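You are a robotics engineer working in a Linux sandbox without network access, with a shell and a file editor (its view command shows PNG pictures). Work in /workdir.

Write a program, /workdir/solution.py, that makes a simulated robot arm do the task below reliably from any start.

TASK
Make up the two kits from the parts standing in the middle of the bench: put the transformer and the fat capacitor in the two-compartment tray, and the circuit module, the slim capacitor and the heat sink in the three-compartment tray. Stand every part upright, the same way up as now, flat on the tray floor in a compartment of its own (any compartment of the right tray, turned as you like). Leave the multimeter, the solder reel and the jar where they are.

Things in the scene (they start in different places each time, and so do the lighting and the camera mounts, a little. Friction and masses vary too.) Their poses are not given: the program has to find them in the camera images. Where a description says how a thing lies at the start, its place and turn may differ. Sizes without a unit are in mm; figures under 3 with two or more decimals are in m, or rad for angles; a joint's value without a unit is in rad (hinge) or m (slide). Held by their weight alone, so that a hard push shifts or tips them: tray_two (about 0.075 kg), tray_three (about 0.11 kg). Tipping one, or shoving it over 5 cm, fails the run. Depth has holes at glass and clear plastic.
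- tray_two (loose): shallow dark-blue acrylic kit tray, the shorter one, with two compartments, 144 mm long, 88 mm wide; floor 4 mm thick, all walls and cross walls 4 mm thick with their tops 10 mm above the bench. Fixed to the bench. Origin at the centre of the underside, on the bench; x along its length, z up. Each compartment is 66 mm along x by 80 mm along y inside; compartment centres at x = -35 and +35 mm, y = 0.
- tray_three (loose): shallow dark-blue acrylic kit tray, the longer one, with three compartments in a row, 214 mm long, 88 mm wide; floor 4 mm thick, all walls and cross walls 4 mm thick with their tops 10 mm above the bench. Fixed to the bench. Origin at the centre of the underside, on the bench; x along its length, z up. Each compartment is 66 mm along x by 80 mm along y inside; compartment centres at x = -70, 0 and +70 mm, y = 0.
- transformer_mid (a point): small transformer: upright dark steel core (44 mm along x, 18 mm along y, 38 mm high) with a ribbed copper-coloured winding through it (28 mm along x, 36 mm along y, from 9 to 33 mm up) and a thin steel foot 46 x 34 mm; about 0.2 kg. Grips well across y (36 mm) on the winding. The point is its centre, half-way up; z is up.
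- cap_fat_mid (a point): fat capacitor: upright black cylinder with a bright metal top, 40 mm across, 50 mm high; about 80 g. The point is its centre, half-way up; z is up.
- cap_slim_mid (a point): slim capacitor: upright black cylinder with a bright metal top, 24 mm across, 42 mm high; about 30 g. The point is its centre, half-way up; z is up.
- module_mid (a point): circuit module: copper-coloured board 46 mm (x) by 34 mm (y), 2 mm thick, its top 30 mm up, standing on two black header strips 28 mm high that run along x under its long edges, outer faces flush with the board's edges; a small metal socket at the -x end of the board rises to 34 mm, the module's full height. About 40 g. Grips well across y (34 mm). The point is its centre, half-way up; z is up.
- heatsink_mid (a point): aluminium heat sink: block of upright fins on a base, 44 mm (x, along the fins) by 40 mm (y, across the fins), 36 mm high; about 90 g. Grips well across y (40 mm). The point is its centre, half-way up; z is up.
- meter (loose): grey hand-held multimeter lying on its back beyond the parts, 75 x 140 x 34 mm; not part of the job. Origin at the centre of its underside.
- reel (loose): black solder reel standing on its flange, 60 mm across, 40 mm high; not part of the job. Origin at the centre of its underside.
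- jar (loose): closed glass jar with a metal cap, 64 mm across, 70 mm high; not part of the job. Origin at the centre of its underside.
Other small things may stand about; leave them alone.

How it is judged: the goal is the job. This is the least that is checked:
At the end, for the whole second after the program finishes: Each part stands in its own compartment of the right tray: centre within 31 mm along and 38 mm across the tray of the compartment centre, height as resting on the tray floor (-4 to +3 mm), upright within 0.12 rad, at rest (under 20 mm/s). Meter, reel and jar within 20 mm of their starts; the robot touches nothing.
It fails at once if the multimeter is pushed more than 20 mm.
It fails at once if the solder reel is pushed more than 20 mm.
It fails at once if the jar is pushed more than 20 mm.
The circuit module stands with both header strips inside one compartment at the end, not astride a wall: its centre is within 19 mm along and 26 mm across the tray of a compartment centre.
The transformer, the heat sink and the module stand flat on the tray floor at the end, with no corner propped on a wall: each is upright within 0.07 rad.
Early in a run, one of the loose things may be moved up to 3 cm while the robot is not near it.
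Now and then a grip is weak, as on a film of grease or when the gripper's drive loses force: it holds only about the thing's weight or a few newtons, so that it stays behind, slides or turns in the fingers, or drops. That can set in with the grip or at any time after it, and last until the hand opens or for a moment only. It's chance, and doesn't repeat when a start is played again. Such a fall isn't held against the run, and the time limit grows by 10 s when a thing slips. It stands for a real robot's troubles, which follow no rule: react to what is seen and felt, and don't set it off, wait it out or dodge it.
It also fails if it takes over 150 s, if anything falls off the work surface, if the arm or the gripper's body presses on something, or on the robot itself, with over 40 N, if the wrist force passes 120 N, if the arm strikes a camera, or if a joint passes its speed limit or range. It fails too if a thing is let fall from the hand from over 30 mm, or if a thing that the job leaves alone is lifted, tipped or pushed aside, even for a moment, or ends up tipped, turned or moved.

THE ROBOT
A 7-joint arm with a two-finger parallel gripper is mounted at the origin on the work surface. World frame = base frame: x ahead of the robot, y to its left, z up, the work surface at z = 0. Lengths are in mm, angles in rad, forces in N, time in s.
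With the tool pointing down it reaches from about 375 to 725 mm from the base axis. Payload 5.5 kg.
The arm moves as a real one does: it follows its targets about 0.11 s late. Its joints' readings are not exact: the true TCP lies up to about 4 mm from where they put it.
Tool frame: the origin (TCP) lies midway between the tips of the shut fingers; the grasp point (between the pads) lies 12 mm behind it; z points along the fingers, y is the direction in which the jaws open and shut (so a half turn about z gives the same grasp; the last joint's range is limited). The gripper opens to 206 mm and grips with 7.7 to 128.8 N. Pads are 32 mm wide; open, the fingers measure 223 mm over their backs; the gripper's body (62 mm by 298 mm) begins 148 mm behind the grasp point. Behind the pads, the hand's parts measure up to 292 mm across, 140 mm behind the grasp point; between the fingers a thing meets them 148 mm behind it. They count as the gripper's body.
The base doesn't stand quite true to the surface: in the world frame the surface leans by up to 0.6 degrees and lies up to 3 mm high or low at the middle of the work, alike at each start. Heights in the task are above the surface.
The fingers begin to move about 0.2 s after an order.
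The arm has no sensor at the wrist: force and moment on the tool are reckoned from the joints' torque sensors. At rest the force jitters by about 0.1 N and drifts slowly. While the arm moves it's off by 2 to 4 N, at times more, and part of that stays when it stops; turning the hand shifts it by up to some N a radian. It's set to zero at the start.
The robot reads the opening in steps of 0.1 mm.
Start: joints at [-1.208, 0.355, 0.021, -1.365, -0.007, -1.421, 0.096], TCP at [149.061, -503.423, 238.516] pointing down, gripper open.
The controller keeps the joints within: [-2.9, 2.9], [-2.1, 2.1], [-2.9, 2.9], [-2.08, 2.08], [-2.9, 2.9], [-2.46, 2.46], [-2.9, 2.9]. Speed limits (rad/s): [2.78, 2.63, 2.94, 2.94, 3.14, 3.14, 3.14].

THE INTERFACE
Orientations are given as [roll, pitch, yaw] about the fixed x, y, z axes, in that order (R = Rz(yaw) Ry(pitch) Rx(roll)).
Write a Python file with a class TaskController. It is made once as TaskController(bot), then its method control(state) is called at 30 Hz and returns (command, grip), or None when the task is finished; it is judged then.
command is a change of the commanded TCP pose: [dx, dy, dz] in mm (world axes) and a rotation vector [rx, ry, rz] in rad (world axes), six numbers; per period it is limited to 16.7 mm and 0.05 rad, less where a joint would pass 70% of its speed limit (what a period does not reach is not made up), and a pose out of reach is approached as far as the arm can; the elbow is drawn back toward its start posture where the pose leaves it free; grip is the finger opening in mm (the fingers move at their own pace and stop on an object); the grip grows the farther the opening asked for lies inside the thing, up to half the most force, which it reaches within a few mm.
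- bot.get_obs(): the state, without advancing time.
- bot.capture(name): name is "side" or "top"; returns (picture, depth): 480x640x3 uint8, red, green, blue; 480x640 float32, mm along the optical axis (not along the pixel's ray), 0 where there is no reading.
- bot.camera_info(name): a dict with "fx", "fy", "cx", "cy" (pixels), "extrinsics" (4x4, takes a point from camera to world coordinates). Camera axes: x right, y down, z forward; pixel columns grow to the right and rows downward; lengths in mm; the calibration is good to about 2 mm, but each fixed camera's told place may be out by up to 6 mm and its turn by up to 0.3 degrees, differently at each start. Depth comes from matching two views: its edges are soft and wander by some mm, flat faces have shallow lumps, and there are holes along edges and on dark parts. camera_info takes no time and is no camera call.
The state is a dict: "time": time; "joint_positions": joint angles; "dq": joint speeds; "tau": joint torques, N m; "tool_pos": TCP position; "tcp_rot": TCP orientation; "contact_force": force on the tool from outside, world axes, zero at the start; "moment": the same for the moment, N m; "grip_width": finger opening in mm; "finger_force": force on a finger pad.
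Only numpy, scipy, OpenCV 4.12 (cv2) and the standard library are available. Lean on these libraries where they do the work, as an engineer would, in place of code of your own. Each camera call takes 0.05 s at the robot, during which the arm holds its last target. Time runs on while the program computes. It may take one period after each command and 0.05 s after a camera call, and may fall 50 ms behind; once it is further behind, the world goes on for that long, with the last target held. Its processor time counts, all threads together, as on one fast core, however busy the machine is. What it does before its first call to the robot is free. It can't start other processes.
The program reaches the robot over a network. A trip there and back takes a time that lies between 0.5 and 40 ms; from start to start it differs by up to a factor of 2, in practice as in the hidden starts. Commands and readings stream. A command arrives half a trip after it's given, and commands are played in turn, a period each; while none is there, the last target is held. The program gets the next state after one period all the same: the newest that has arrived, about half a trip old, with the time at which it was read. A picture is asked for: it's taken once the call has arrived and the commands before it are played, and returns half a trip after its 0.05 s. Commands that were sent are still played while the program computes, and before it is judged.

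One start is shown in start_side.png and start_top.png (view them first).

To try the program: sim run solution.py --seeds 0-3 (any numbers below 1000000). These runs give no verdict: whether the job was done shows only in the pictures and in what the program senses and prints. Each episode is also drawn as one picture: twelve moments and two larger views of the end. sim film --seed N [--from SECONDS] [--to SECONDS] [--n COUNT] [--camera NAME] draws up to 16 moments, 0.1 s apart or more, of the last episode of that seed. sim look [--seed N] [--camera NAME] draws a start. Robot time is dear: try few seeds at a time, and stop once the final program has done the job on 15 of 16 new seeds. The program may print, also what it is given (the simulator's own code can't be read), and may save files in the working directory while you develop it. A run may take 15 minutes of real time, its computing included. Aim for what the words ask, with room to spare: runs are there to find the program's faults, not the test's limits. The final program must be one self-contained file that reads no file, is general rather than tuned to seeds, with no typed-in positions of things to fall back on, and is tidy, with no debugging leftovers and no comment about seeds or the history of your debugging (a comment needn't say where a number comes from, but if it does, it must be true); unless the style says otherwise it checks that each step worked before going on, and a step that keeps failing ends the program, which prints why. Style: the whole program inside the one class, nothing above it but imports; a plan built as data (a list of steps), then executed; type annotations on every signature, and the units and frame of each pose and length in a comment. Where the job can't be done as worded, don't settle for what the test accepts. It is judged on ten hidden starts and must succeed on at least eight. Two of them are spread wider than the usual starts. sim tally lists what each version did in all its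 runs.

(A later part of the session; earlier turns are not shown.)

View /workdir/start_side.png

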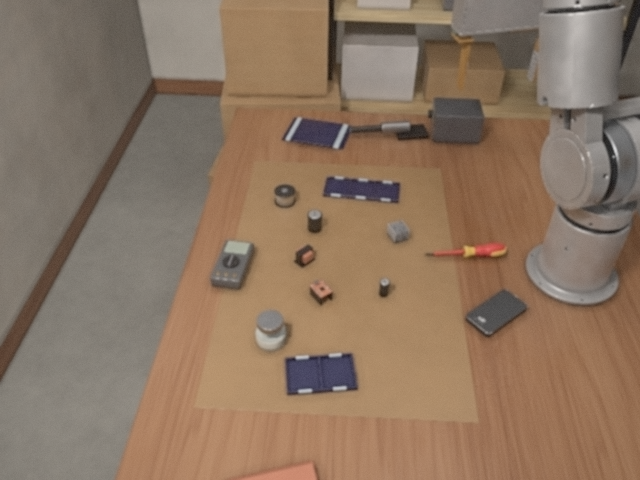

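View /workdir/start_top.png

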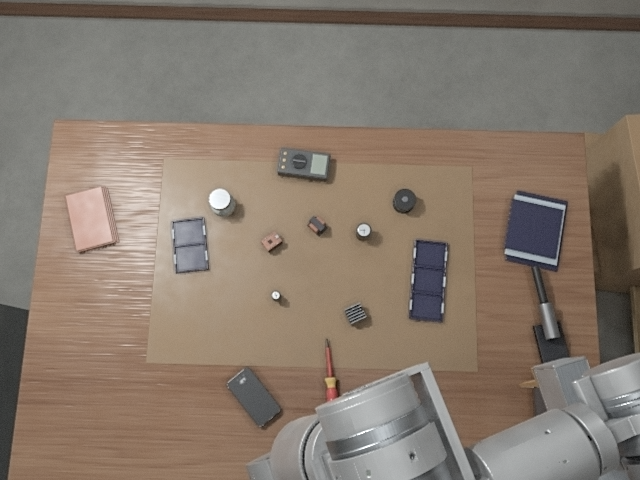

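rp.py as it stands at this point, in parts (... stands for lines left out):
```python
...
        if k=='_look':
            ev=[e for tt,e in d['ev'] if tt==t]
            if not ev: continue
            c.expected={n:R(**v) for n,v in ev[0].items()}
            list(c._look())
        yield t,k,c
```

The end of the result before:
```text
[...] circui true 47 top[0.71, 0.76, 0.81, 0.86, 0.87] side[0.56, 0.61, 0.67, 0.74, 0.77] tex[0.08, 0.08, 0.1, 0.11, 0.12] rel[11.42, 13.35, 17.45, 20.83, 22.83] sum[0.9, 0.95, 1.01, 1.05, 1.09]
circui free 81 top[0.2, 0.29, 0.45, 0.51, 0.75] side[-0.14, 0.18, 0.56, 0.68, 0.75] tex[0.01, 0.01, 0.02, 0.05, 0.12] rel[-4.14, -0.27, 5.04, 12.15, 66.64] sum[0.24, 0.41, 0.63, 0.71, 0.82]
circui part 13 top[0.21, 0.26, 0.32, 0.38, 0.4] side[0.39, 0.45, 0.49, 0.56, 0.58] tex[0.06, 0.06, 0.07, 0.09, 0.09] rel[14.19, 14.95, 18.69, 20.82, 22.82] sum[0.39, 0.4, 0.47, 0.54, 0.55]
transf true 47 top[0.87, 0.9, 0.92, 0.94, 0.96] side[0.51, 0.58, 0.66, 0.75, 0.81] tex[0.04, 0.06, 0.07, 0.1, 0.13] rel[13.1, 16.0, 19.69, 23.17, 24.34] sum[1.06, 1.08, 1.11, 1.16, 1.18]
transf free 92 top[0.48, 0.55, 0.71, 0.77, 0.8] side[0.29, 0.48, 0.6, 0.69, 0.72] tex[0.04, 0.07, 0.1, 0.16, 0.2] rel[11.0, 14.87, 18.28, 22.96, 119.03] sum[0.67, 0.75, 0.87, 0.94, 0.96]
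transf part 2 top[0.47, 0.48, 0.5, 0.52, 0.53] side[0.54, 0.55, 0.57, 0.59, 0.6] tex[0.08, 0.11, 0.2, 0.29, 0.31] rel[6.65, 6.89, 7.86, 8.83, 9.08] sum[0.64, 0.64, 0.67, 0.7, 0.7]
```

```bash
cd /workdir; python3 - <<'E'
from ed import edit
s=open('solution.py').read()
a=s.index("    # Parts, in order");b=s.index("    # RGB of the")
s=s[:a]+'''    # Parts, in order of preference. size: (x, y, z) in mm, part frame. solids: (colour, centre x,
    # centre y, length, width, bottom, top) in mm from the centre of the underside. As the top
    # camera sees them - bulk: mean height in mm of a 45 mm square round the part; grain: least
    # fine contrast of its top; sure: the match score that confirms it where it is expected.
    PARTS = {
        "slim capacitor": Record(
            tray="three", size=(24, 24, 42), round=True, bulk=11, grain=0.0, sure=0.72,
            solids=[("black", 0, 0, 24, 24, 0, 42), ("metal", 0, 0, 18, 18, 41, 42)]),
        "fat capacitor": Record(
            tray="two", size=(40, 40, 50), round=True, bulk=28, grain=0.0, sure=0.8,
            solids=[("black", 0, 0, 40, 40, 0, 50), ("metal", 0, 0, 32, 32, 49, 50)]),
        "heat sink": Record(
            tray="three", size=(44, 40, 36), round=False, bulk=16, grain=0.14, sure=0.7,
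            solids=[("aluminium", 0, 0, 44, 40, 0, 6), ("black", 0, 0, 42, 38, 5, 7),
                    *[("aluminium", 0, y, 44, 3, 0, 36) for y in np.linspace(-18.4, 18.4, 6)]]),
        "circuit module": Record(
            tray="three", size=(46, 34, 34), round=False, bulk=18, grain=0.0, sure=0.7,
            solids=[("black", 0, 14, 46, 6, 0, 28), ("black", 0, -14, 46, 6, 0, 28),
                    ("copper", 0, 0, 46, 34, 28, 30), ("steel", 2, 0, 10, 10, 29, 31),
                    ("metal", -18, 0, 8, 8, 30, 34)]),
        "transformer": Record(
            tray="two", size=(46, 36, 38), round=False, bulk=21, grain=0.0, sure=0.8,
            solids=[("black", 0, 0, 46, 34, 0, 2), ("copper", 0, 0, 28, 36, 9, 33),
                    ("steel", 0, 0, 44, 18, 0, 38)]),
    }
'''+s[b:]
open('solution.py','w').write(s)
edit([
('''        return Record(name=name, score=score, xy=found, yaw=yaw)''','''        pixel = self._project(view, np.r_[found, part.size[2]])
        score -= 0.012 * max(abs(self._sample(view.bulk, pixel) - part.bulk) - 9, 0)
        score -= 1.5 * max(part.grain - self._sample(view.grain, pixel), 0)
        return Record(name=name, score=score, xy=found, yaw=yaw)'''),
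('''        model, turn = self.models[name], Rotation.from_euler("z", yaw).as_matrix()
        centre = np.r_[xy, (self.PARTS[name].size[2] + self.FLOOR) / 2]''','''        part, model, turn = self.PARTS[name], self.models[name], Rotation.from_euler("z", yaw).as_matrix()
        centre = np.r_[xy, (part.size[2] + self.FLOOR) / 2]'''),
('''            spots = self._spots(top, relief)
''','''            top.bulk, top.grain = cv2.blur(relief, (17, 17)), self._grain(top)
            spots = self._spots(top, relief)
'''),
('''    @staticmethod
    def _tint_gap''','''    @staticmethod
    def _grain(view: Record) -> np.ndarray:
        """Local contrast at the scale of the heat sink's fins, as a share of the brightness."""
        grey = np.log(view.picture.mean(axis=2) + 10)
        fine = grey - cv2.GaussianBlur(grey, (0, 0), 1.2)
        return np.sqrt(cv2.GaussianBlur(fine ** 2, (0, 0), 2.0))

    @staticmethod
    def _tint_gap'''),
])
E
sed -i 's/side.backdrop=c._backdrop(side,c.scene.trays)/side.backdrop=c._backdrop(side,c.scene.trays);side.bulk=top.bulk;side.grain=top.grain/; /^r=\[x for x in r if x\[0\]!=/d' t6.py; echo 'print([x for x in r if x[2] is None and x[1]=="circuit module" and x[3]>.55])' >> t6.py
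OMP_NUM_THREADS=1 OPENBLAS_NUM_THREADS=1 python3 t6.py | sed 's/ side\[.*//'
cat > drop.py <<'E'
_B2=TaskController
class TaskController(_B2):
    done=(); pulse=0
    def _route(s,name,*a):
        r=super()._route(name,*a)
        if name not in s.done and len(s.done)<3 and r[0][2]<90:
            for p in r: p[2]=42
            s.mode=len(s.done)
        else: s.mode=None
        return r
    def control(s,st):
        r=super().control(st)
        if r is None: return r
        if s.held and s.cur=='_carry' and s.mode is not None and s.held.name not in s.done and s.target[2]>41:
            d=np.hypot(*(s.target[:2]-s.held.gripped[:2]))
            if (s.mode!=1 and d>40 and not s._over_tray(s._scene_xy(),110)) or s._over_tray(s._scene_xy(),45) and d>10:
                s.done+=(s.held.name,); s.pulse=6; print('INJECT',st['time'],s.held.name,s.target.round())
        if s.pulse: s.pulse-=1; return r[0],r[1]+5
        return r
    def _watch_grip(s):
        super()._watch_grip()
E
mv runs/* old/; cat solution.py devtail.py drop.py > dev.py; sim run dev.py --seeds 20,21,25,41 | grep -v drawn
```

```text
[('p29_', 'heat sink', 'heat sink', 0.8866486549377441, 0.6492837513908745, np.float32(0.18257344), np.float32(11.820311)), ('p29_', 'heat sink', None, 0.7388260820508004, 0.45719211757555606, np.float32(0.096236594), np.float32(10.798322)), ('p29_', 'heat sink', None, 0.6904482845813036, 0.46246299495175475, np.float32(0.04280858), np.float32(32.37739))]
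slim c true 48 top[0.81, 0.83, 0.86, 0.91, 0.92]
slim c free 51 top[0.58, 0.6, 0.65, 0.71, 0.73]
slim c part 45 top[0.56, 0.59, 0.62, 0.68, 0.76]
fat ca true 48 top[0.86, 0.87, 0.9, 0.92, 0.95]
fat ca free 87 top[0.65, 0.68, 0.73, 0.76, 0.8]
fat ca part 9 top[0.63, 0.65, 0.71, 0.74, 0.74]
heat s true 48 top[0.89, 0.93, 0.95, 0.96, 0.97]
heat s free 64 top[0.23, 0.57, 0.68, 0.73, 0.77]
heat s part 32 top[0.64, 0.66, 0.69, 0.73, 0.74]
circui true 48 top[0.71, 0.76, 0.81, 0.86, 0.87]
circui free 75 top[-0.04, 0.31, 0.41, 0.47, 0.57]
circui part 21 top[0.21, 0.25, 0.31, 0.38, 0.4]
transf true 48 top[0.87, 0.89, 0.92, 0.94, 0.96]
transf free 95 top[0.48, 0.55, 0.71, 0.77, 0.8]
transf part 1 top[0.41, 0.41, 0.41, 0.41, 0.41]
[('p7_2', 'circuit module', None, 0.571222722530365, 0.09250734281539917, np.float32(0.011241097), np.float32(2.9631655)), ('p23_', 'circuit module', None, 0.5637133483886718, 0.6295124096870423, np.float32(0.013139034), np.float32(5.7277107))]
seed 20: ran (56.37 s, 4.52 s of it while the program computed)
  peaks (forces smoothed over 0.04 s; joint_speed as a share of its limit): {'wrist_N': 4.63, 'joint_speed': 0.31}
  printed:
    1.8 look circ:0.84 fat :0.91 heat:0.94 slim:0.89 tran:0.95 off [-2.4  0.3] 4.8 placed []
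    INJECT 7.9083 slim capacitor [489.  24.  42.  -1.   0.]
          t 8.14 _carry force 49.0->15.1 w 23.5 z 43
    8.2 s, slim capacitor: the grip weakened to 0.0 N
          t 8.18 _set_down force 15.1->0.0 w 25.3 z 43
    12.8 look circ:0.84 fat :0.92 heat:0.97 slim:0.64 tran:0.96 off [-2.4  0.3] 4.8 placed []
    18.9 s, slim capacitor: the fingers closed to 22.0 mm on a 24 mm part
    23.3 look circ:0.84 fat :0.93 heat:0.96 slim:0.65 tran:0.96 off [-2.4  0.3] 4.8 placed []
    29.3 s, slim capacitor: the fingers closed to 22.0 mm on a 24 mm part
    33.6 look circ:0.85 fat :0.93 heat:0.96 slim:0.64 tran:0.95 off [-2.4  0.3] 4.8 placed []
    39.7 s, slim capacitor: the fingers closed to 22.0 mm on a 24 mm part
    44.2 look circ:0.85 fat :0.93 heat:0.96 slim:0.65 tran:0.95 off [-2.4  0.3] 4.8 placed []
    50.4 s, slim capacitor: the fingers closed to 22.0 mm on a 24 mm part
    54.7 look circ:0.84 fat :0.93 heat:0.96 slim:0.64 tran:0.96 off [-2.4  0.3] 4.8 placed []
    Stopped: 5 tries at the slim capacitor failed, last because the fingers closed to 22.0 mm on a 24 mm part
    /workdir/runs/19719601.pkl
seed 21: ran (51.04 s, 4.52 s of it while the program computed)
  peaks (forces smoothed over 0.04 s; joint_speed as a share of its limit): {'wrist_N': 5.15, 'joint_speed': 0.44}
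  printed:
    1.9 look circ:0.81 fat :0.88 heat:0.94 slim:0.87 tran:0.91 off [4.6 1.6] 4.8 placed []
    INJECT 8.25 slim capacitor [ 648. -123.   42.    0.    0.]
          t 8.48 _carry force 49.0->15.1 w 23.5 z 42
    8.5 s, slim capacitor: the grip weakened to 0.0 N
          t 8.52 _set_down force 15.1->0.0 w 25.3 z 42
    13.0 look circ:0.81 fat :0.88 heat:0.94 slim:0.67 tran:0.91 off [4.6 1.6] 4.8 placed []
    18.4 s, slim capacitor: the fingers closed to 35.7 mm on a 24 mm part
    22.1 look circ:0.81 fat :0.88 heat:0.94 slim:0.66 tran:0.91 off [4.6 1.6] 4.8 placed []
    27.4 s, slim capacitor: the fingers closed to 35.4 mm on a 24 mm part
    31.2 look circ:0.81 fat :0.88 heat:0.94 slim:0.66 tran:0.91 off [4.6 1.6] 4.8 placed []
    36.6 s, slim capacitor: the fingers closed to 35.1 mm on a 24 mm part
    40.4 look circ:0.81 fat :0.88 heat:0.94 slim:0.66 tran:0.91 off [4.6 1.6] 4.8 placed []
    45.8 s, slim capacitor: the fingers closed to 34.7 mm on a 24 mm part
    49.5 look circ:0.81 fat :0.87 heat:0.94 slim:0.66 tran:0.91 off [4.6 1.6] 4.8 placed []
    Stopped: 5 tries at the slim capacitor failed, last because the fingers closed to 34.7 mm on a 24 mm part
    /workdir/runs/19716527.pkl
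seed 25: ran (53.73 s, 5.83 s of it while the program computed)
  peaks (forces smoothed over 0.04 s; joint_speed as a share of its limit): {'wrist_N': 6.74, 'joint_speed': 0.36}
  printed:
    2.9 look circ:0.75 fat :0.92 heat:0.93 slim:0.86 tran:0.88 off [-1.  -0.7] 4.8 placed []
    INJECT 10.9167 slim capacitor [ 607. -199.   42.   -1.    0.]
          t 11.15 _carry force 49.1->15.1 w 23.5 z 41
    11.2 s, slim capacitor: the grip weakened to 0.0 N
          t 11.18 _set_down force 15.1->0.0 w 25.3 z 41
    15.1 look circ:0.75 fat :0.92 heat:0.94 slim:0.70 tran:0.89 off [-1.  -0.7] 4.8 placed []
    20.8 s, slim capacitor: the fingers closed to 41.6 mm on a 24 mm part
    24.5 look circ:0.75 fat :0.92 heat:0.94 slim:0.72 tran:0.89 off [-1.  -0.7] 4.8 placed []
    30.1 s, slim capacitor: the fingers closed to 41.6 mm on a 24 mm part
    33.7 look circ:0.75 fat :0.92 heat:0.94 slim:0.70 tran:0.88 off [-1.  -0.7] 4.8 placed []
    39.3 s, slim capacitor: the fingers closed to 41.2 mm on a 24 mm part
    42.9 look circ:0.75 fat :0.93 heat:0.94 slim:0.69 tran:0.89 off [-1.  -0.7] 4.8 placed []
    48.6 s, slim capacitor: the fingers closed to 41.2 mm on a 24 mm part
    52.3 look circ:0.75 fat :0.93 heat:0.94 slim:0.69 tran:0.89 off [-1.  -0.7] 4.8 placed []
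    Stopped: 5 tries at the slim capacitor failed, last because the fingers closed to 41.2 mm on a 24 mm part
    /workdir/runs/19718878.pkl
seed 41: ran (104.51 s, 4.4 s of it while the program computed)
  peaks (forces smoothed over 0.04 s; joint_speed as a share of its limit): {'wrist_N': 40.84, 'joint_speed': 0.36}
  printed:
    1.7 look circ:0.79 fat :0.88 heat:0.89 slim:0.90 tran:0.88 off [-1.4  8. ] 4.8 placed []
    INJECT 8.5 slim capacitor [440.  55.  42.   1.   0.]
          t 8.73 _carry force 49.0->15.1 w 23.5 z 41
    8.8 s, slim capacitor: the grip weakened to 0.0 N
          t 8.77 _set_down force 15.1->0.0 w 25.3 z 41
       slim capacitor at [454.6  92.5  15.4] w 23.1 F 49.0 | down [425.9   8.6  41.7] firm False
    14.0 look circ:0.79 fat :0.87 heat:0.88 slim:0.91 tran:0.88 off [4.6 5.2] 4.8 placed []
       slim capacitor at [424.9   7.7  15.4] w 23.1 F 49.1 | carry z 55 F 49.0 | down [ 532.7 -293.6   20.7] firm True
    29.7 look circ:0.79 fat :0.87 heat:0.88 slim:0.80 tran:0.87 off [3.2 6.7] 2.5 placed [('slim', -6, -1)]
    INJECT 37.3583 fat capacitor [524. 213.  42.   0.   0.]
          t 37.59 _carry force 52.7->16.5 w 39.6 z 45
          t 37.62 _carry force 16.5->0.0 w 41.3 z 45
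          t 37.83 _carry force 0.0->22.8 w 40.6 z 45
          t 37.86 _carry force 22.8->50.3 w 39.8 z 45
       fat capacitor at [691.  -79.   15.6] w 39.3 F 52.6 | carry z 42 F 62.2 | down [503.4 298.   42.6] firm False
    43.7 look circ:0.79 fat :0.92 heat:0.88 slim:0.81 tran:0.87 off [2.8 6. ] 2.0 placed [('slim', -6, 0), ('fat ', -2, -2)]
    INJECT 50.4 circuit module [ 452. -126.   42.    1.    0.]
          t 50.63 _carry force 64.4->23.3 w 34.0 z 43
    50.7 s, circuit module: the grip weakened to 0.0 N
          t 50.67 _set_down force 23.3->0.0 w 35.5 z 43
    55.8 look circ:0.82 fat :0.92 heat:0.88 slim:0.81 tran:0.88 off [2.8 6. ] 2.0 placed [('slim', -6, -1), ('fat ', -2, -2)]
       circuit module at [ 441.1 -159.6   14.5] w 33.7 F 64.4 | carry z 47 F 64.4 | down [ 466.  -298.4   18.9] firm True
    70.2 look circ:0.94 fat :0.93 heat:0.88 slim:0.81 tran:0.87 off [1.  5.2] 1.6 placed [('slim', -6, -1), ('fat ', -2, -2), ('circ', -4, 0)]
       transformer at [544.7  11.8  14.9] w 35.8 F 64.1 | carry z 51 F 64.1 | down [574.4 312.7  18.2] firm True
    87.1 look circ:0.94 fat :0.93 heat:0.88 slim:0.81 tran:0.95 off [-0.4  4.8] 1.1 placed [('slim', -6, -1), ('tran', -3, 0), ('fat ', -2, -2), ('circ', -4, 0)]
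       heat sink at [662.5 104.   14.9] w 39.8 F 64.4 | carry z 49 F 64.4 | down [ 608.9 -288.9   19.2] firm True
    103.1 look circ:0.95 fat :0.93 heat:0.84 slim:0.81 tran:0.94 off [-0.6  4.5] 1.0 placed [('slim', -6, -1), ('heat', 2, -3), ('tran', -3, 0), ('fat ', -2, -2), ('circ', -4, 0)]
    Both kits are made up.
    /workdir/runs/19762568.pkl
4 run
```

```bash
cd /workdir; cat > t7.py <<'E'
from rp import *
rows=[]
for f in sys.argv[1:]:
    d=load(f'runs/{f}.pkl');gs=[g for k,g in d['groups'] if k[1]=='_look']
    rows.append(np.hstack([[x[3] for x in g if x[2]==c][0][140:400,150:500,::-1] for g,c in((gs[1],'top'),(gs[1],'side'),(gs[2],'top'))]))
cv2.imwrite('v_a.png',cv2.resize(np.vstack(rows),None,fx=1.8,fy=1.8,interpolation=cv2.INTER_CUBIC))
E
python3 t7.py 19719601 19716527 19718878
```

View /workdir/v_a.png

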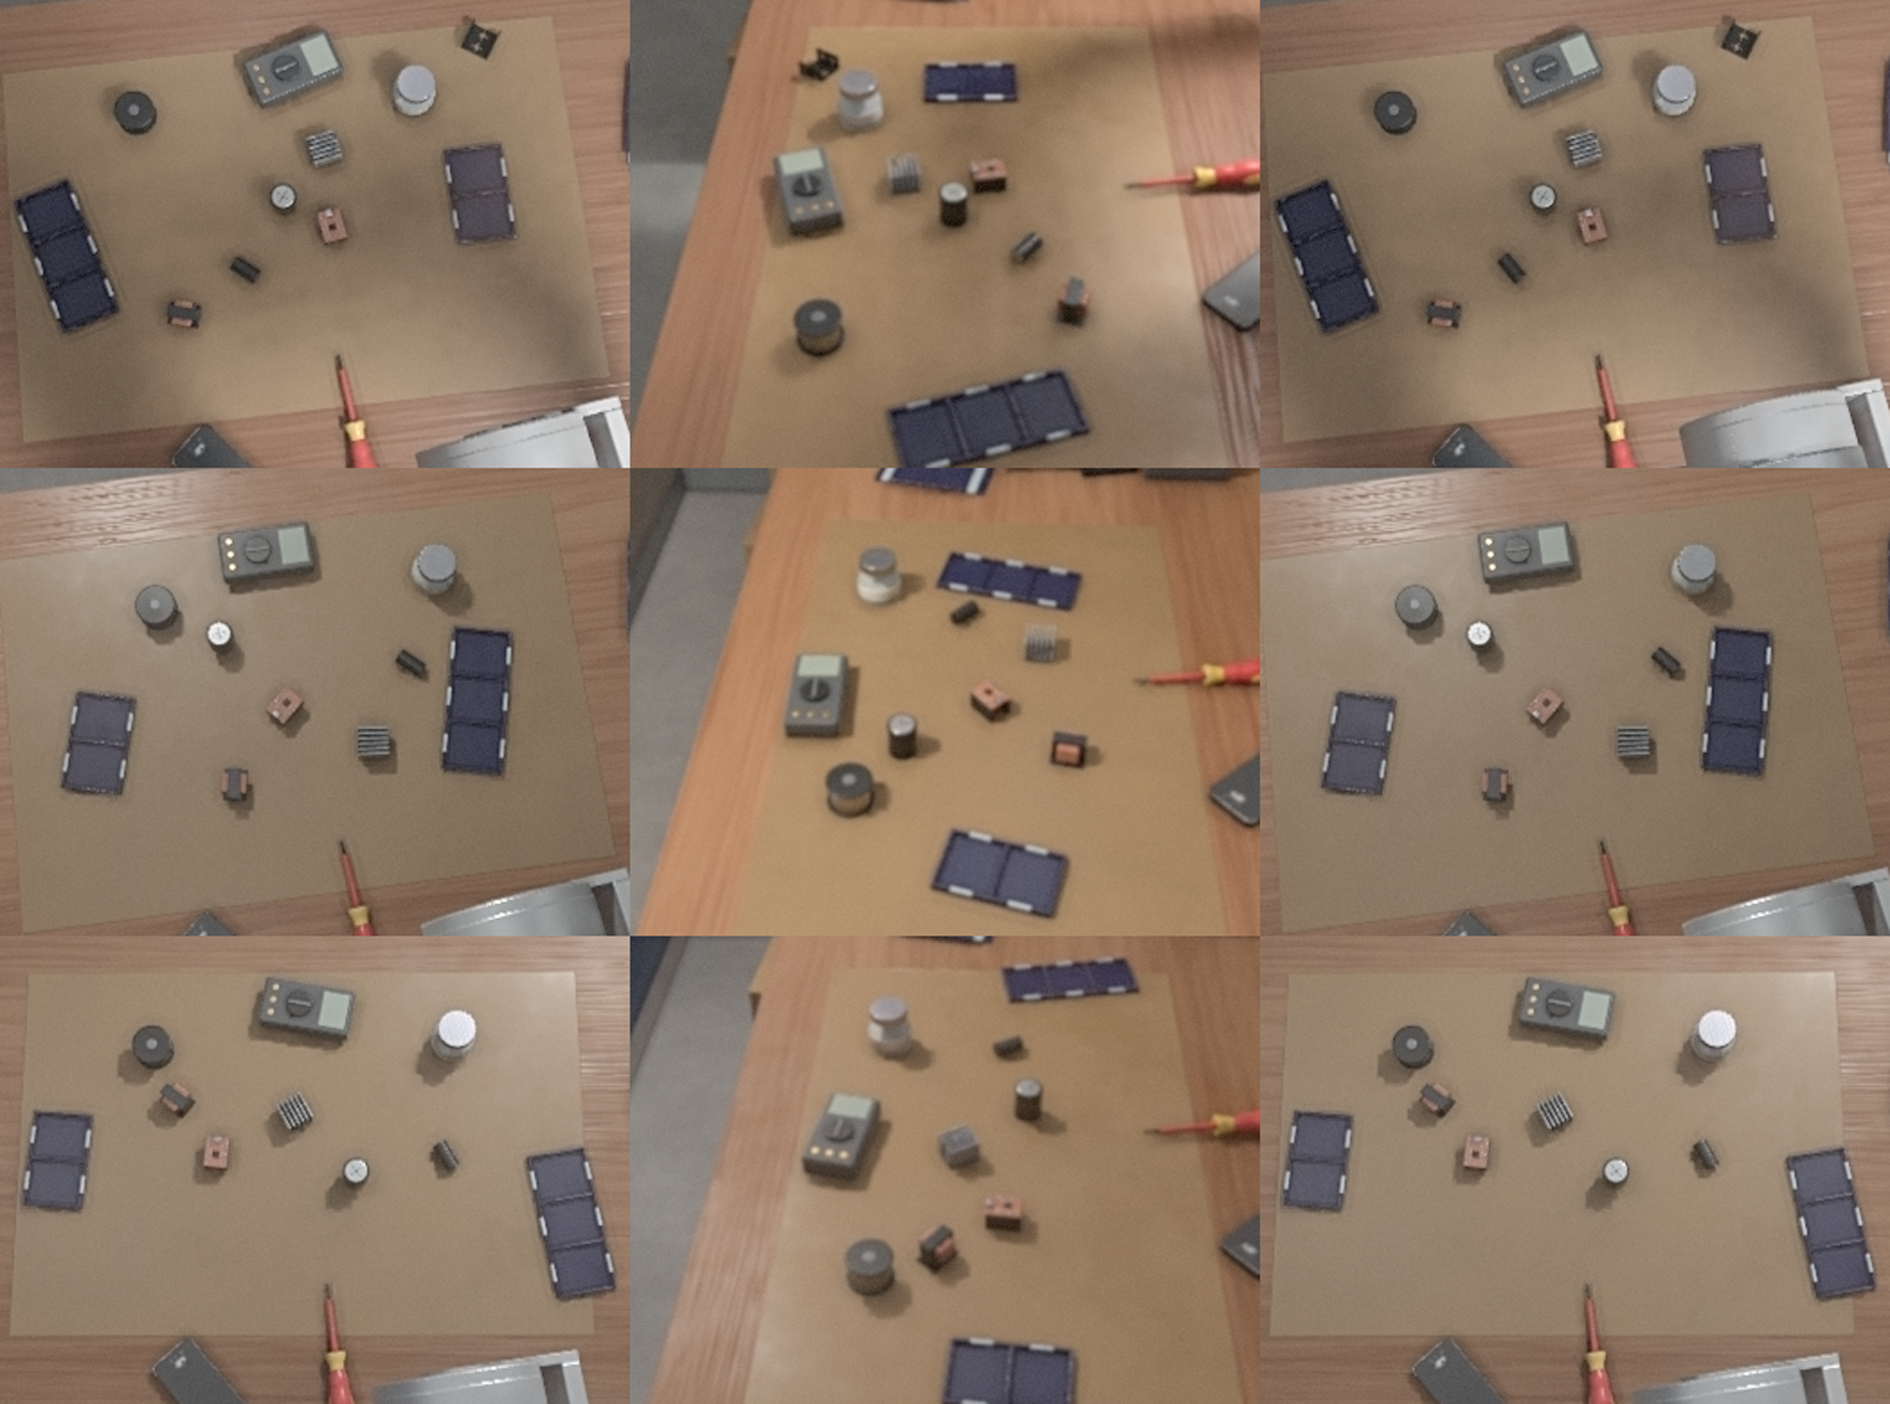

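```bash
cd /workdir; python3 - <<'E'
from ed import edit
def section(start,end,new):
    s=open('solution.py').read();a=s.index(start);b=s.index(end,a) if end else len(s)
    open('solution.py','w').write(s[:a]+new+s[b:])

section("    def _in_place","    def _free_cells",'''    def _in_place(self, name: str) -> bool:
        """Whether the part was seen upright, clear of the walls, in a compartment of its own."""
        part = self.scene.parts[name]
        outline = part.xy + self._outline(part, part.yaw)
        return not part.lying and any(self._wall_gap(outline, cell) >= self.WALL_GAP for cell in self._free_cells(name))

    def _wall_gap(self, points: np.ndarray, cell: Record) -> float:
        """Least distance in mm from points (scene frame) to a compartment's walls; negative outside."""
        return float((self.CELL / 2 - abs(self._rotate(points - cell.xy, -cell.yaw))).min())

''')
section("    def _next_plan","    def _wrist_yaws",'''    def _next_plan(self, waiting: list[str]) -> tuple[str, list[Step]]:
        """Chooses the part with room enough around it and lists the steps of its transfer."""
        options = []
        for rank, name in enumerate(waiting):
            part, room = self.scene.parts[name], self._room_map(name)
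            if part.lying:
                ways = self._ways_to_stand_up(part, room) or self._ways_to_lay_out(part, room)
            else:
                ways = self._ways_to_tray(part, room)
            options += [(grasp.merit + place.merit - 0.7 * rank, part, grasp, place, room) for grasp, place in ways]
        if not options:
            raise self.JobFailed(f"no room to move: {', '.join(waiting)}")
        _, part, grasp, place, room = max(options, key=itemgetter(0))
        hover = self._hand_pose(grasp.xy, self.HOVER, grasp.yaw)
        plan = [
            (self._travel, dict(goal=hover, opening=grasp.opening)),
            (self._check_undisturbed, {}),
            (self._descend, dict(z=grasp.z, pitch=grasp.pitch)),
            (self._grip, dict(part=part, width=grasp.width, tip_height=grasp.z - self._floor(part.xy))),
            (self._carry, dict(route=self._route(part, grasp, place, room), room=room)),
            (self._follow_tray, dict(kind=self.PARTS[part.name].tray)),
            (self._set_down, dict(z=place.z)),
            (self._release, {}),
        ]
        return part.name, plan

    # A grasp or a place holds the TCP's xy and z (mm, scene frame), the hand's yaw and pitch, and a
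    # merit, which is roughly the room to spare in mm. A way is a (grasp, place) pair.

    def _ways_to_tray(self, part: Record, room: np.ndarray) -> list[tuple[Record, Record]]:
        """Ways to set an upright part square in the middle of a free compartment."""
        z = self._floor(part.xy) + self.TIP_HEIGHT
        if part.round:
            grasps = [self._grasp(room, part.xy, z, yaw, part.size[1]) for yaw in np.arange(18) * np.pi / 18]
        else:
            grasps = [self._grasp(room, part.xy, z, part.yaw, part.size[1]),
                      self._grasp(room, part.xy, z, part.yaw + np.pi / 2, part.size[0], dislike=6.0)]
        ways = []
        for grasp, cell in product(filter(None, grasps), self._free_cells(part.name)):
            for yaw in self._wrist_yaws(cell.yaw, cell.xy) + self._wrist_yaws(cell.yaw + np.pi / 2, cell.xy):
                turn = yaw - grasp.yaw
                outline = cell.xy + self._outline(part, part.yaw + turn)
                hand = cell.xy + self._hand_outline(grasp.width + self.RELEASE, yaw)
                to_things = self._room_at(room, np.vstack([hand, outline])).min()
                merit = min(self._wall_gap(outline, cell), 2 * to_things, 14) - 0.5 * abs(turn)
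                merit += 3 * (cell.middle == (part.name == "slim capacitor"))  # leaves most room for fingers
                if self._offset_doubt() > 3:  # a quarter turn shows the offset along both axes
                    merit += 2 * abs(np.sin(turn))
                if to_things > 1:
                    ways.append((grasp, Record(xy=cell.xy, z=self.FLOOR + self.TIP_HEIGHT, yaw=yaw, pitch=0.0, merit=merit)))
        return ways

    def _ways_to_stand_up(self, part: Record, room: np.ndarray) -> list[tuple[Record, Record]]:
        """Ways to grasp a lying part with the hand tilted, and stand it in its tray by tilting the other way.

        The part must point at or away from the side camera, or its top cannot be told from its foot.
        """
        axis, foot_to_tip, z = self._heading(part.yaw), 19.0, 16.0  # mm: keep the pads' corners off the floor
        xy = part.xy - (part.size[0] / 2 - foot_to_tip) * axis
        grasp = self._grasp(room, xy, z, part.yaw, part.size[1])
        if (not grasp or abs(np.cos(part.yaw - self._yaw_to_side_camera(part.xy))) < 0.8
                or self._over_tray(xy, 50) or not self._can_lean(room, xy, axis, grasp.opening)):
            return []
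        sense = np.sign(self._heading(grasp.yaw) @ axis)
        grasp.pitch = sense * np.pi / 4
        ways = []
        for cell, quarters in product(self._free_cells(part.name), range(2)):
            for yaw in self._wrist_yaws(cell.yaw + quarters * np.pi / 2, cell.xy, self.WRIST_RANGE - 0.3):
                lean = -sense * self._heading(yaw)
                xy = cell.xy - (part.size[2] / 2 - z) * lean
                if self._can_lean(room, xy, lean, grasp.width + self.RELEASE):
                    merit = 20 + 3 * cell.middle - 0.5 * abs(yaw - grasp.yaw)
                    ways.append((grasp, Record(xy=xy, z=self.FLOOR + foot_to_tip, yaw=yaw, pitch=-grasp.pitch, merit=merit)))
        return ways

    def _ways_to_lay_out(self, part: Record, room: np.ndarray) -> list[tuple[Record, Record]]:
        """Ways to move a lying part to open bench and point it at the side camera, ready to be stood up."""
        tip_height = min(part.size[2] / 2 - 5, self.TIP_HEIGHT)
        grasp = self._grasp(room, part.xy, self._floor(part.xy) + tip_height, part.yaw, part.size[1])
        if not grasp:
            return []
        if any(self._over_tray(xy, 4) for xy in part.xy + self._hand_outline(grasp.opening, grasp.yaw)):
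            grasp.z = max(grasp.z, self.WALL + 2.5)
        ways = []
        for xy in self.WAYPOINTS[self._room_at(room, self.WAYPOINTS) > 55]:
            yaw = self._yaw_to_side_camera(xy)
            if not self._over_tray(xy, 70) and all(self._can_lean(room, xy, sense * self._heading(yaw), 80) for sense in (1, -1)):
                merit = min(self._room_at(room, xy[None])[0], 100) / 10 - np.hypot(*(xy - part.xy)) / 100
                ways += [(grasp, Record(xy=xy, z=grasp.z - self._floor(part.xy), yaw=hand_yaw, pitch=0.0,
                                        merit=merit - abs(hand_yaw - grasp.yaw)))
                         for hand_yaw in self._wrist_yaws(yaw, xy)]
        return ways

    def _grasp(self, room: np.ndarray, xy: np.ndarray, z: float, yaw: float, width: float,
               dislike: float = 0.0) -> Record | None:
        """A grasp across a width (mm) at the opening that best shares out the room, if there is any."""
        ample = 4 + 2.5 * self._offset_doubt()  # mm, a gap beyond which more is of no use
        gaps = np.arange(4.0, ample + 2)
        spare = [min(gap, ample, self._room_at(room, xy + self._hand_outline(width + 2 * gap, yaw)).min()) for gap in gaps]
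        best = int(np.argmax(spare))
        if spare[best] <= 1:
            return None
        return Record(xy=xy, z=z, yaw=self._wrist_yaws(yaw, xy)[0], pitch=0.0, width=width,
                      opening=width + 2 * gaps[best], merit=spare[best] - dislike)

    def _can_lean(self, room: np.ndarray, xy: np.ndarray, lean: np.ndarray, opening: float) -> bool:
        """Whether there is reach and room for the hand to lean 45 degrees in a direction from xy (mm, scene frame)."""
        wrist = np.hypot(*(xy + self.WRIST_LEAN * lean))
        hand = self._hand_outline(opening, np.arctan2(lean[1], lean[0]))
        fingers = np.vstack([xy + step * lean + hand for step in (0, 20, 40)])
        return self.REACH[0] + 30 < wrist < self.REACH[1] - 20 and self._room_at(room, fingers).min() > 3

    def _route(self, part: Record, grasp: Record, place: Record, room: np.ndarray) -> list[np.ndarray]:
        """Hand poses for the carry: low and round other things if there is a way, else over them.

        Even the low route lets a part that has slid to the fingertips pass over the tray walls.
        """
        vias, share = self.WAYPOINTS, np.linspace(0, 1, 30)[:, None, None]
        paths = np.concatenate([grasp.xy + share * (vias - grasp.xy), vias + share * (place.xy - vias)])
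        steps = np.linalg.norm(np.diff(paths, axis=0, prepend=paths[:1]), axis=2)
        progress = steps.cumsum(axis=0) / (steps.sum(axis=0) + 1e-6)
        load = np.vstack([self._hand_outline(grasp.width, grasp.yaw), self._outline(part, part.yaw)])
        swept = paths[:, :, None] + self._rotate(load[::2], (place.yaw - grasp.yaw) * progress[..., None])
        gaps = self._room_at(room, swept).min(axis=2)
        radius = np.linalg.norm(paths, axis=2)
        clear = (gaps >= min(6 + self._offset_doubt(), gaps[0, 0] - 1, gaps[-1, 0] - 1)).all(axis=0)
        reachable = ((radius >= min(self.REACH[0] + 10, radius[0, 0], radius[-1, 0]) - 1)
                     & (radius <= max(self.REACH[1] - 10, radius[0, 0], radius[-1, 0]) + 1)).all(axis=0)
        cost = (steps * (1 + np.maximum(45 - gaps, 0) / 10)).sum(axis=0) + 1e4 * ~clear + 1e5 * ~reachable
        best = int(np.argmin(cost))
        z = part.size[2] + self.WALL + 3 if clear[best] and not grasp.pitch else self.HOVER
        via_yaw = grasp.yaw + (place.yaw - grasp.yaw) * progress[len(share), best]
        return [self._hand_pose(grasp.xy, z, grasp.yaw, grasp.pitch), self._hand_pose(grasp.xy, z, grasp.yaw),
                self._hand_pose(vias[best], z, via_yaw),
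                self._hand_pose(place.xy, z, place.yaw), self._hand_pose(place.xy, z, place.yaw, place.pitch)]

    def _yaw_to_side_camera(self, xy: np.ndarray) -> float:
        """The direction (scene frame) from a point on the bench to the side camera."""
        x, y = self.scene.side.eye[:2] - xy
        return float(np.arctan2(y, x))

    def _floor(self, xy: np.ndarray) -> float:
        """Height in mm of what a part stands on at xy (scene frame)."""
        return self.FLOOR * self._over_tray(xy)

''')
section("    def _outline","    def _hand_outline",'''    def _outline(self, part: Record, yaw: float) -> np.ndarray:
        """Points (mm from its centre) round the footprint of a seen part, were it at this yaw."""
        if part.round:
            return self._rotate(np.array([part.size[0] / 2, 0]), np.arange(32) * np.pi / 16)
        return self._rectangle(part.size[:2], yaw)

''')
section("    def _descend","    def _follow_tray",'''    def _descend(self, z: float, pitch: float) -> Motion:
        """Tilts the hand and lowers the open fingers round the part to a TCP height (mm, arm frame)."""
        if pitch:
            yield from self._move([np.r_[self.target[:4], pitch]], self.CARRY)
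            yield from self._arrive()
        if (yield from self._move([self._at_height(z)], self.VERTICAL, stop_force=12.0)):
            raise self.StepFailed("the fingers met something on the way down")
        yield from self._arrive()

    def _grip(self, part: Record, width: float, tip_height: float) -> Motion:
        """Closes on the part, tip_height (mm) above its underside, until its width (mm) is firmly held."""
        self.handled = part.name
        for _ in range(3):
            self.opening = width - self.SQUEEZE
            yield from self._await_fingers()
            found, force = self.state["grip_width"], self.state["finger_force"]
            if force > self.FIRM and abs(found - width) < 7:
                self.held = Record(part=part, width=found, tip_height=tip_height, gripped=self._measured_pose())
                return
            self.opening = found + self.RELEASE
            yield from self._await_fingers()
            if not self.SQUEEZE / 4 < found - width + self.SQUEEZE < 7:
                raise self.StepFailed(f"the fingers closed to {found:.1f} mm on a {width:.0f} mm part")
        raise self.StepFailed(f"the grip stayed weak, at {force:.1f} N")

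    def _carry(self, route: list[np.ndarray], room: np.ndarray) -> Motion:
        """Lifts the part to the first hand pose and takes it through the others.

        If the grip weakens, the carry is given up at the first place where the part can be put down.
        """
        def give_up_at(pose: np.ndarray) -> bool:
            if self.state["finger_force"] > self.FIRM or route[0][4]:
                return False
            xy = self._scene_xy(pose)
            return (np.hypot(*(pose - route[0])[:2]) < 2
                    or (self._room_at(room, xy[None])[0] > 48 and not self._over_tray(xy, 38)))

        for poses, speed in ((route[:1], self.VERTICAL), (route[1:], self.CARRY)):
            if (yield from self._move(poses, speed, halt=give_up_at)):
                raise self.StepFailed(f"the grip weakened to {self.state['finger_force']:.1f} N")
        yield from self._arrive()

''')
section("    def _set_down","    def _rise",'''    def _set_down(self, z: float) -> Motion:
        """Lowers the part until it is felt to land, which is due at this TCP height (mm, arm frame).

        A part that has slid down in the fingers lands early; that is confirmed by a slow second touch.
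        """
        for _ in range(4):
            early = yield from self._move([self._at_height(z + 6)], self.VERTICAL / 2, stop_force=8.0)
            yield from self._wait(0.4 if early else 0.1)
            lowest = max(self.target[2] - 7, z - 6) if early else z - 6
            landed = yield from self._move([self._at_height(lowest)], self.TOUCH, stop_force=6.0)
            if landed or lowest <= z - 6:  # in a weak grip the part yields, and no landing is felt
                self.held.landed, self.held.early = landed, self.state["tool_pos"][2] > z + 6
                return
        raise self.JobFailed("the force on the hand is too unsteady to feel the part land")

    def _release(self) -> Motion:
        """Lets go of the part, and keeps the move for learning the offset if it went as planned."""
        move, self.held = self.held, None
        if not (move.early or move.part.lying) and self.state["finger_force"] > 0.5:
            self.last_move = move
        self.opening = move.width + self.RELEASE
        yield from self._wait(0.2)
        move.released = self._measured_pose()
        yield from self._await_fingers()
        if self.state["finger_force"] > 2:
            raise self.StepFailed("the fingers did not come free of the part")

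    def _abandon(self) -> Motion:
        """After a failed step, puts down whatever is still held."""
        if self.held is not None:
            with suppress(self.StepFailed):  # the part may yet slip out on the way down
                yield from self._wait(0.15)
                yield from self._set_down(self.held.tip_height + self._floor(self._scene_xy(self.target)))
                yield from self._release()

''')
section("    def _find_parts","    @staticmethod\n    def _features",'''    # A seen part holds its name, match score, xy (mm, scene frame) and yaw; its size in mm along that
    # yaw, across it and up; and its roll, which is None while it stands. For a lying part the yaw
    # is where its top points, and the roll is its turn about that direction.

    def _find_parts(self, view: Record, spots: list[np.ndarray]) -> dict[str, Record]:
        """The parts: untouched ones where they were, the others at whichever spots fit them best."""
        parts = {}
        if self.scene is not None:
            for name, before in self.scene.parts.items():
                fit = self._refine(view, before)
                if name != self.handled and fit.score >= before.score - 0.06:
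                    parts[name] = fit
            spots = self._changes(view, spots) + [part.xy for part in self.scene.parts.values()]
            spots = [xy for xy in spots if self._apart(xy, parts.values())]
        fits = []
        for name in self.PARTS.keys() - parts.keys():
            rolls = [None] if self.scene is None else [None, 0.0] if self.PARTS[name].round else [None, 0.0, np.pi / 2]
            fits += [fit for roll in rolls for fit in self._search(view, name, roll, spots)]
        for fit in sorted(fits, key=attrgetter("score"), reverse=True):
            if fit.name not in parts and self._apart(fit.xy, parts.values()):
                fit = self._refine(view, fit)
                if fit.score >= (self.LEAST_LYING if fit.lying else self.PARTS[fit.name].least):
                    parts[fit.name] = fit
        return parts

    def _changes(self, view: Record, spots: list[np.ndarray]) -> list[np.ndarray]:
        """Places (mm, scene frame) where the picture has changed since the last look, those spots first."""
        change = cv2.GaussianBlur(abs(view.picture - self.scene.top.picture).mean(axis=2), (0, 0), 4)
        change -= cv2.medianBlur(change.astype(np.uint8), 41)  # shifting shadows are broad
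        changed = [xy for xy in spots if self._sample(change, self._project(view, np.r_[xy, 30.0])) > 3]
        return self._add_peaks(changed, view, change, 4.0)

    @staticmethod
    def _apart(xy: np.ndarray, fits: Iterable[Record]) -> bool:
        """Whether a place (mm) is too far from all these fits to be the same thing."""
        return all(np.hypot(*(xy - fit.xy)) > 24 for fit in fits)

    def _search(self, view: Record, name: str, roll: float | None, spots: list[np.ndarray]) -> list[Record]:
        """The best few fits of a part in one posture, over all spots and all turns."""
        rough = [self._best_fit(view, name, roll, xy, np.arange(3) * np.pi / 3) for xy in spots]
        kept: list[Record] = []
        for fit in sorted(rough, key=attrgetter("score"), reverse=True):
            if len(kept) < (3 if self.scene is None else 2) and self._apart(fit.xy, kept):
                kept.append(fit)
        return [self._best_fit(view, name, roll, fit.xy, np.arange(24) * np.pi / 12) for fit in kept]

    def _refine(self, view: Record, guess: Record) -> Record:
        """The best fit close to an earlier one."""
        return self._best_fit(view, guess.name, guess.roll, guess.xy, guess.yaw + np.radians(np.arange(-9, 10, 3)))

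    def _best_fit(self, view: Record, name: str, roll: float | None, xy: np.ndarray, yaws: np.ndarray) -> Record:
        """The best fit in the top view within 20 mm of xy (scene frame), marked down for wrong height or grain."""
        part, patch = self.PARTS[name], self._patch(view, xy)
        if part.round and roll is None:
            yaws = yaws[:1]
        fit = max((self._fit(view, patch, name, roll, xy, yaw) for yaw in yaws), key=attrgetter("score"))
        pixel = self._project(view, np.r_[fit.xy, fit.size[2]])
        fit.score -= 0.012 * max(abs(self._sample(view.bulk, pixel) - part.bulk) - 9, 0)
        fit.score -= self.LYING_DOUBT if fit.lying else 1.5 * max(part.grain - self._sample(view.grain, pixel), 0)
        return fit

    def _tell_ends_apart(self, side: Record, part: Record) -> None:
        """Turns a lying part end for end if the side view fits better so."""
        patch = self._patch(side, part.xy)
        fits = [self._fit(side, patch, part.name, part.roll, part.xy, part.yaw + turn) for turn in (0, np.pi)]
        part.yaw = max(fits, key=attrgetter("score")).yaw

''')
section("    def _fit(self","        sight =",'''    def _fit(self, view: Record, patch: Record, name: str, roll: float | None, xy: np.ndarray, yaw: float) -> Record:
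        """Draws the part as the camera would see it and slides it over the patch; 1 is a perfect score."""
        part, model, lying = self.PARTS[name], self.models[name], roll is not None
        posture = Rotation.from_euler("YZ", [np.pi / 2, roll] if lying else [0, 0])
        turn = (Rotation.from_euler("z", yaw) * posture).as_matrix()
        size = abs(posture.apply(part.size))
        centre = np.r_[xy, (size[2] + self.FLOOR) / 2]
''')
section("        pixel = self._project(view, np.r_[found",None,'''        return Record(name=name, score=score, xy=found, yaw=yaw, roll=roll, lying=lying, size=size,
                      round=part.round and not lying)
''')
section("        away_from_arm =","    def _clutter",'''        return self._add_peaks(self._add_peaks([], view, relief, 14), view, cv2.GaussianBlur(odd, (0, 0), 3.5), 0.04)

    def _add_peaks(self, spots: list[np.ndarray], view: Record, field: np.ndarray, least: float) -> list[np.ndarray]:
        """Adds to the spots (mm, scene frame) those peaks of an image that are within reach and off the arm."""
        off_arm = cv2.dilate(view.heights, np.ones((25, 25), np.uint8)) < self.HOVER + 30
        peaks = (field == cv2.dilate(field, np.ones((15, 15), np.uint8))) & (field > least) & off_arm
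        for xy in self._on_level(view, np.argwhere(peaks)[:, ::-1], 30.0):
            within = xy[0] > self.MAP_CORNER[0] + 50 and self.REACH[0] - 35 < np.hypot(*xy) < self.REACH[1] + 50
            if within and all(np.hypot(*(xy - other)) > 12 for other in spots):
                spots.append(xy)
        return spots

''')
edit([
('from itertools import chain\n','from itertools import product\nfrom operator import attrgetter, itemgetter\n'),
('sure: the match score that confirms it where it is expected.','least: the lowest match score at which it counts as seen.'),
('grain=0.0, sure=0.72','grain=0.0, least=0.62'),('bulk=28, grain=0.0, sure=0.8','bulk=28, grain=0.0, least=0.7'),
('0.14, sure=0.7','0.14, least=0.6'),('bulk=18, grain=0.0, sure=0.7','bulk=18, grain=0.0, least=0.58'),('bulk=21, grain=0.0, sure=0.8','bulk=21, grain=0.0, least=0.7'),
('''    # RGB of the''','''    LEAST_LYING = 0.35  # lowest match score of a lying part, which may be black on a dark tray
    LYING_DOUBT = 0.05  # taken off that score, so that a part stands unless clearly seen to lie
    # RGB of the'''),
('470.0, 200.0,','470.0, 170.0,'),
('''    MAP_CORNER,''','''    WRIST_LEAN = 270.0  # mm, about how far the wrist moves sideways when the hand tilts 45 degrees
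    WAYPOINTS = np.mgrid[370.0:730:25, -450:451:25].reshape(2, -1).T  # mm, a grid over the arm's reach
    MAP_CORNER,'''),
('''        self.expected: dict[str, Record] = {}  # where each part should be, scene frame
''','''        self.handled: str | None = None  # the part touched since the last look
'''),
('''xy: np.ndarray) -> list[float]:''','''xy: np.ndarray, most: float = WRIST_RANGE) -> list[float]:'''),
('if abs(turn) < self.WRIST_RANGE]','if abs(turn) < most]'),
('self._outline(name, part.yaw) - self.MAP','self._outline(part, part.yaw) - self.MAP'),
('''        for name, part in parts.items():
            outline = part.xy + self._outline(name, part.yaw)''','''        for part in parts.values():
            outline = part.xy + self._outline(part, part.yaw)'''),
('for z in (0, self.PARTS[name].size[2])','for z in (0, part.size[2])'),
('''    def _rectangle(''','''    @staticmethod
    def _heading(yaw: float) -> np.ndarray:
        """The level unit vector at this yaw."""
        return np.array([np.cos(yaw), np.sin(yaw)])

    def _rectangle('''),
('''yaw: float) -> np.ndarray:
        """The hand pose (arm frame), fingers down, over a point given in the scene frame."""
        return np.r_[xy - self._offset_terms(xy) @ self.offset, z, yaw, 0.0]''','''yaw: float, pitch: float = 0.0) -> np.ndarray:
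        """The hand pose (arm frame) over a point given in mm in the scene frame."""
        return np.r_[xy - self._offset_terms(xy) @ self.offset, z, yaw, pitch]'''),
('''    def _scene_xy(self) -> np.ndarray:
        """Where the TCP is sent, (x, y) in mm in the scene frame."""
        return self.target[:2] + self._offset_terms(self.target[:2]) @ self.offset''','''    def _scene_xy(self, pose: np.ndarray) -> np.ndarray:
        """The (x, y) in mm, scene frame, of a hand pose."""
        return pose[:2] + self._offset_terms(pose[:2]) @ self.offset'''),
('pads_before = self._rotate(np.array([1.0, 0.0]), move.gripped[3])','pads_before = self._heading(move.gripped[3])'),
('move.seen - move.gripped','move.part.xy - move.gripped'),('self._offset_terms(move.seen)','self._offset_terms(move.part.xy)'),
('if move.firm else','if move.landed else'),
('''speed: float, stop_force: float = np.inf) -> Motion:''','''speed: float, stop_force: float = np.inf,
              halt: Callable[[np.ndarray], bool] | None = None) -> Motion:'''),
('''        Returns True, having stopped, if the upward force on the hand grows by stop_force (N).
''','''        Returns True if it stopped short: at once when the upward force on the hand grew by
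        stop_force (N), or gently at a pose a little ahead that halt asked for.
'''),
('''        for pose in track[1:]:
''','''        for index, pose in enumerate(track[1:], 1):
'''),
('''pose[2] + 16)))
                return True
''','''pose[2] + 16)))
                return True
            ahead = track[min(index + 3, len(track) - 1)]
            if halt is not None and halt(ahead):
                for left in np.linspace(1, 0, 7)[1:] ** 2:
                    yield self._command(ahead + left * (pose - ahead))
                return True
'''),
('''        if self.last_move is not None:
            self._learn_offset(self.last_move, parts[self.last_move.name].xy)
        self.last_move, self.expected = None, dict(parts)
        self.scene = Record(trays=trays, parts=parts, views=(top, side), clutter=self._clutter(top, relief, trays, parts),
''','''        for part in parts.values():
            if part.lying:
                side.backdrop = self._backdrop(side, trays)
                self._tell_ends_apart(side, part)
        if self.last_move is not None and not parts[self.handled].lying:
            self._learn_offset(self.last_move, parts[self.handled].xy)
        self.last_move = self.handled = None
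        self.scene = Record(trays=trays, parts=parts, top=top, side=side, clutter=self._clutter(top, relief, trays, parts),
'''),
('for before in self.scene.views:','for before in (self.scene.top, self.scene.side):'),
('''        tray = self.scene.trays[kind]
        shifts''','''        tray = self.scene.trays[kind]
        if not self._over_tray(self._scene_xy(self.target)):
            return
        shifts'''),
])
edit([("s.ev.append((s.state['time'],dict(s.expected)))","s.ev.append((s.state['time'],s.handled))"),
("ev=[(t,{k:dict(xy=v.xy,yaw=v.yaw) for k,v in e.items()}) for t,e in s.ev]","ev=s.ev"),
("{s.held.name}","{s.held.part.name}"),("firm {s.held.firm}","landed {s.held.landed} early {s.held.early}"),
('{p.score:.2f}"','{p.score:.2f}"+(f"LYING{np.degrees(p.yaw)%360:.0f}" if p.lying else "")')],'devtail.py')
edit([("            c.expected={n:R(**v) for n,v in ev[0].items()}\n","""            c.handled=ev[0] if not isinstance(ev[0],dict) else next((n for n,v in ev[0].items() if c.scene and np.hypot(*(v['xy']-c.scene.parts[n].xy))>8),None)
"""),("            list(c._look())\n","            try: list(c._look())\n            except T.JobFailed as e: print(f,t,'FAIL',e); continue\n")],'rp.py')
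E
sed -i 's/scene.views\[0\]/scene.top/; s/c._outline(k,p.yaw)/c._outline(p,p.yaw)/' t5.py
cat > t8.py <<'E'
from rp import *
from multiprocessing import Pool
import time
class T2(T):
    def _search(s,v,n,roll,sp):
        r=super()._search(v,n,roll,sp)
        if s.scene is not None: s.notes.append(f"{n[:4]}/{'up' if roll is None else int(roll)}:{max([f.score for f in r]+[0]):.2f}({len(sp)})")
        return r
    def _tell_ends_apart(s,side,part):
        p=s._patch(side,part.xy);s.notes.append(f"ENDS yaw{np.degrees(part.yaw):.0f} "+str([round(s._fit(side,p,part.name,part.roll,part.xy,part.yaw+t).score,2) for t in(0,np.pi)]))
        super()._tell_ends_apart(side,part)
    notes=[]
def job(f):
    o=[f]
    for t,k,c in replay(f,T2):
        if k=='_look' and c.notes: o.append(f"  {t:.0f} "+' '.join(c.notes)+' '+str([n for n,p in c.scene.parts.items() if p.lying] or ''));c.notes.clear()
    return '\n'.join(o)
for r in Pool(4).map(job,sys.argv[1:]): print(r)
E
OMP_NUM_THREADS=1 OPENBLAS_NUM_THREADS=1 python3 t8.py old/*.pkl runs/*.pkl
```

```text
old/18955997.pkl
  18 slim/up:0.84(18) slim/0:0.80(18) 
  36 fat /up:0.87(4) fat /0:0.34(4) 
old/18968727.pkl
  26 slim/up:0.83(4) slim/0:0.49(4) 
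  41 fat /up:0.91(4) fat /0:0.37(4) 
  57 circ/up:0.92(5) circ/0:0.54(5) circ/1:0.57(5) 
  72 tran/up:0.95(5) tran/0:0.89(5) tran/1:0.74(5) 
  88 heat/up:0.83(6) heat/0:0.78(6) heat/1:0.74(6) 
old/18968842.pkl
  18 slim/up:0.73(8) slim/0:0.74(8) ENDS yaw9 [0.73, 0.74] ['slim capacitor']
  35 fat /up:0.85(5) fat /0:0.33(5) ENDS yaw192 [0.74, 0.72] ['slim capacitor']
  52 heat/up:0.79(6) heat/0:0.75(6) heat/1:0.66(6) ENDS yaw192 [0.74, 0.72] ['slim capacitor']
  64 circ/up:0.93(5) circ/0:0.53(5) circ/1:0.46(5) ENDS yaw192 [0.74, 0.73] ['slim capacitor']
  80 tran/up:0.92(5) tran/0:0.86(5) tran/1:0.69(5) ENDS yaw192 [0.74, 0.73] ['slim capacitor']
old/18974858.pkl
  19 slim/up:0.86(5) slim/0:0.73(5) 
  35 fat /up:0.88(6) fat /0:0.25(6) 
  51 circ/up:0.94(4) circ/0:0.59(4) circ/1:0.49(4) 
  68 tran/up:0.94(7) tran/0:0.88(7) tran/1:0.72(7) 
  85 heat/up:0.82(6) heat/0:0.76(6) heat/1:0.65(6) 
old/19038800.pkl
  25 slim/up:0.83(4) slim/0:0.47(4) 
  39 fat /up:0.90(5) fat /0:0.35(5) 
old/19060132.pkl
  19 slim/up:0.75(4) slim/0:0.38(4) 
  36 fat /up:0.84(5) fat /0:0.65(5) 
  51 circ/up:0.95(6) circ/0:0.55(6) circ/1:0.64(6) 
  67 tran/up:0.91(10) tran/0:0.84(10) tran/1:0.66(10) 
  81 heat/up:0.80(4) heat/0:0.76(4) heat/1:0.66(4) 
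old/19078726.pkl
  28 slim/up:0.84(3) slim/0:0.42(3) 
  45 fat /up:0.90(4) fat /0:0.26(4) 
  59 circ/up:0.95(7) circ/0:0.61(7) circ/1:0.63(7) 
  75 tran/up:0.94(6) tran/0:0.88(6) tran/1:0.78(6) 
  90 heat/up:0.87(8) heat/0:0.82(8) heat/1:0.75(8) 
old/19081710.pkl
  26 slim/up:0.84(4) slim/0:0.53(4) 
  44 fat /up:0.90(4) fat /0:0.39(4) 
  61 circ/up:0.94(4) circ/0:0.57(4) circ/1:0.53(4) 
  78 heat/up:0.93(6) heat/0:0.87(6) heat/1:0.82(6) 
  97 tran/up:0.94(8) tran/0:0.88(8) tran/1:0.70(8) 
old/19233131.pkl
old/19236169.pkl
  18 heat/up:0.85(7) heat/0:0.79(7) heat/1:0.71(7) 
old/19241769.pkl
  21 fat /up:0.90(5) fat /0:0.23(5) 
old/19259780.pkl
  18 fat /up:0.87(6) fat /0:0.67(6) 
  34 tran/up:0.88(7) tran/0:0.81(7) tran/1:0.60(7) 
old/19262118.pkl
  25 tran/up:0.91(8) tran/0:0.84(8) tran/1:0.73(8) 
old/19283568.pkl
  18 tran/up:0.88(8) tran/0:0.80(8) tran/1:0.69(8) 
  35 fat /up:0.87(5) fat /0:0.36(5) 
old/19304873.pkl
  18 heat/up:0.82(15) heat/0:0.78(15) heat/1:0.69(15) 
  34 heat/up:0.79(4) heat/0:0.75(4) heat/1:0.66(4) 
old/19329681.pkl
  9 fat /up:0.88(9) fat /0:0.61(9) 
  28 tran/up:0.91(5) tran/0:0.85(5) tran/1:0.72(5) 
  55 heat/up:0.79(6) heat/0:0.72(6) heat/1:0.65(6) 
runs/19716527.pkl
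  12 slim/up:0.67(7) slim/0:0.89(7) ENDS yaw48 [0.77, 0.84] ['slim capacitor']
  22 ENDS yaw222 [0.87, 0.82] ['slim capacitor']
  31 ENDS yaw219 [0.87, 0.84] ['slim capacitor']
  40 ENDS yaw219 [0.86, 0.83] ['slim capacitor']
  49 ENDS yaw213 [0.87, 0.84] ['slim capacitor']
runs/19718878.pkl
  14 slim/up:0.71(8) slim/0:0.79(8) ENDS yaw30 [0.76, 0.79] ['slim capacitor']
  24 ENDS yaw210 [0.8, 0.78] ['slim capacitor']
  33 ENDS yaw201 [0.79, 0.78] ['slim capacitor']
  42 ENDS yaw198 [0.79, 0.79] ['slim capacitor']
  52 ENDS yaw198 [0.8, 0.79] ['slim capacitor']
runs/19719601.pkl
  12 slim/up:0.65(19) slim/0:0.92(19) ENDS yaw51 [0.81, 0.81] ['slim capacitor']
  23 ENDS yaw42 [0.85, 0.87] ['slim capacitor']
  33 ENDS yaw213 [0.88, 0.87] ['slim capacitor']
  44 ENDS yaw210 [0.89, 0.88] ['slim capacitor']
  54 ENDS yaw210 [0.89, 0.89] ['slim capacitor']
runs/19762568.pkl
  13 slim/up:0.91(9) slim/0:0.64(9) fat /up:0.87(9) fat /0:0.66(9) 
  29 slim/up:0.81(3) slim/0:0.60(3) 
  43 fat /up:0.92(4) fat /0:0.48(4) 
  55 circ/up:0.82(4) circ/0:0.45(4) circ/1:0.31(4) 
  70 circ/up:0.94(4) circ/0:0.53(4) circ/1:0.47(4) 
  86 tran/up:0.94(5) tran/0:0.88(5) tran/1:0.67(5) 
  102 heat/up:0.82(6) heat/0:0.77(6) heat/1:0.69(6)
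```

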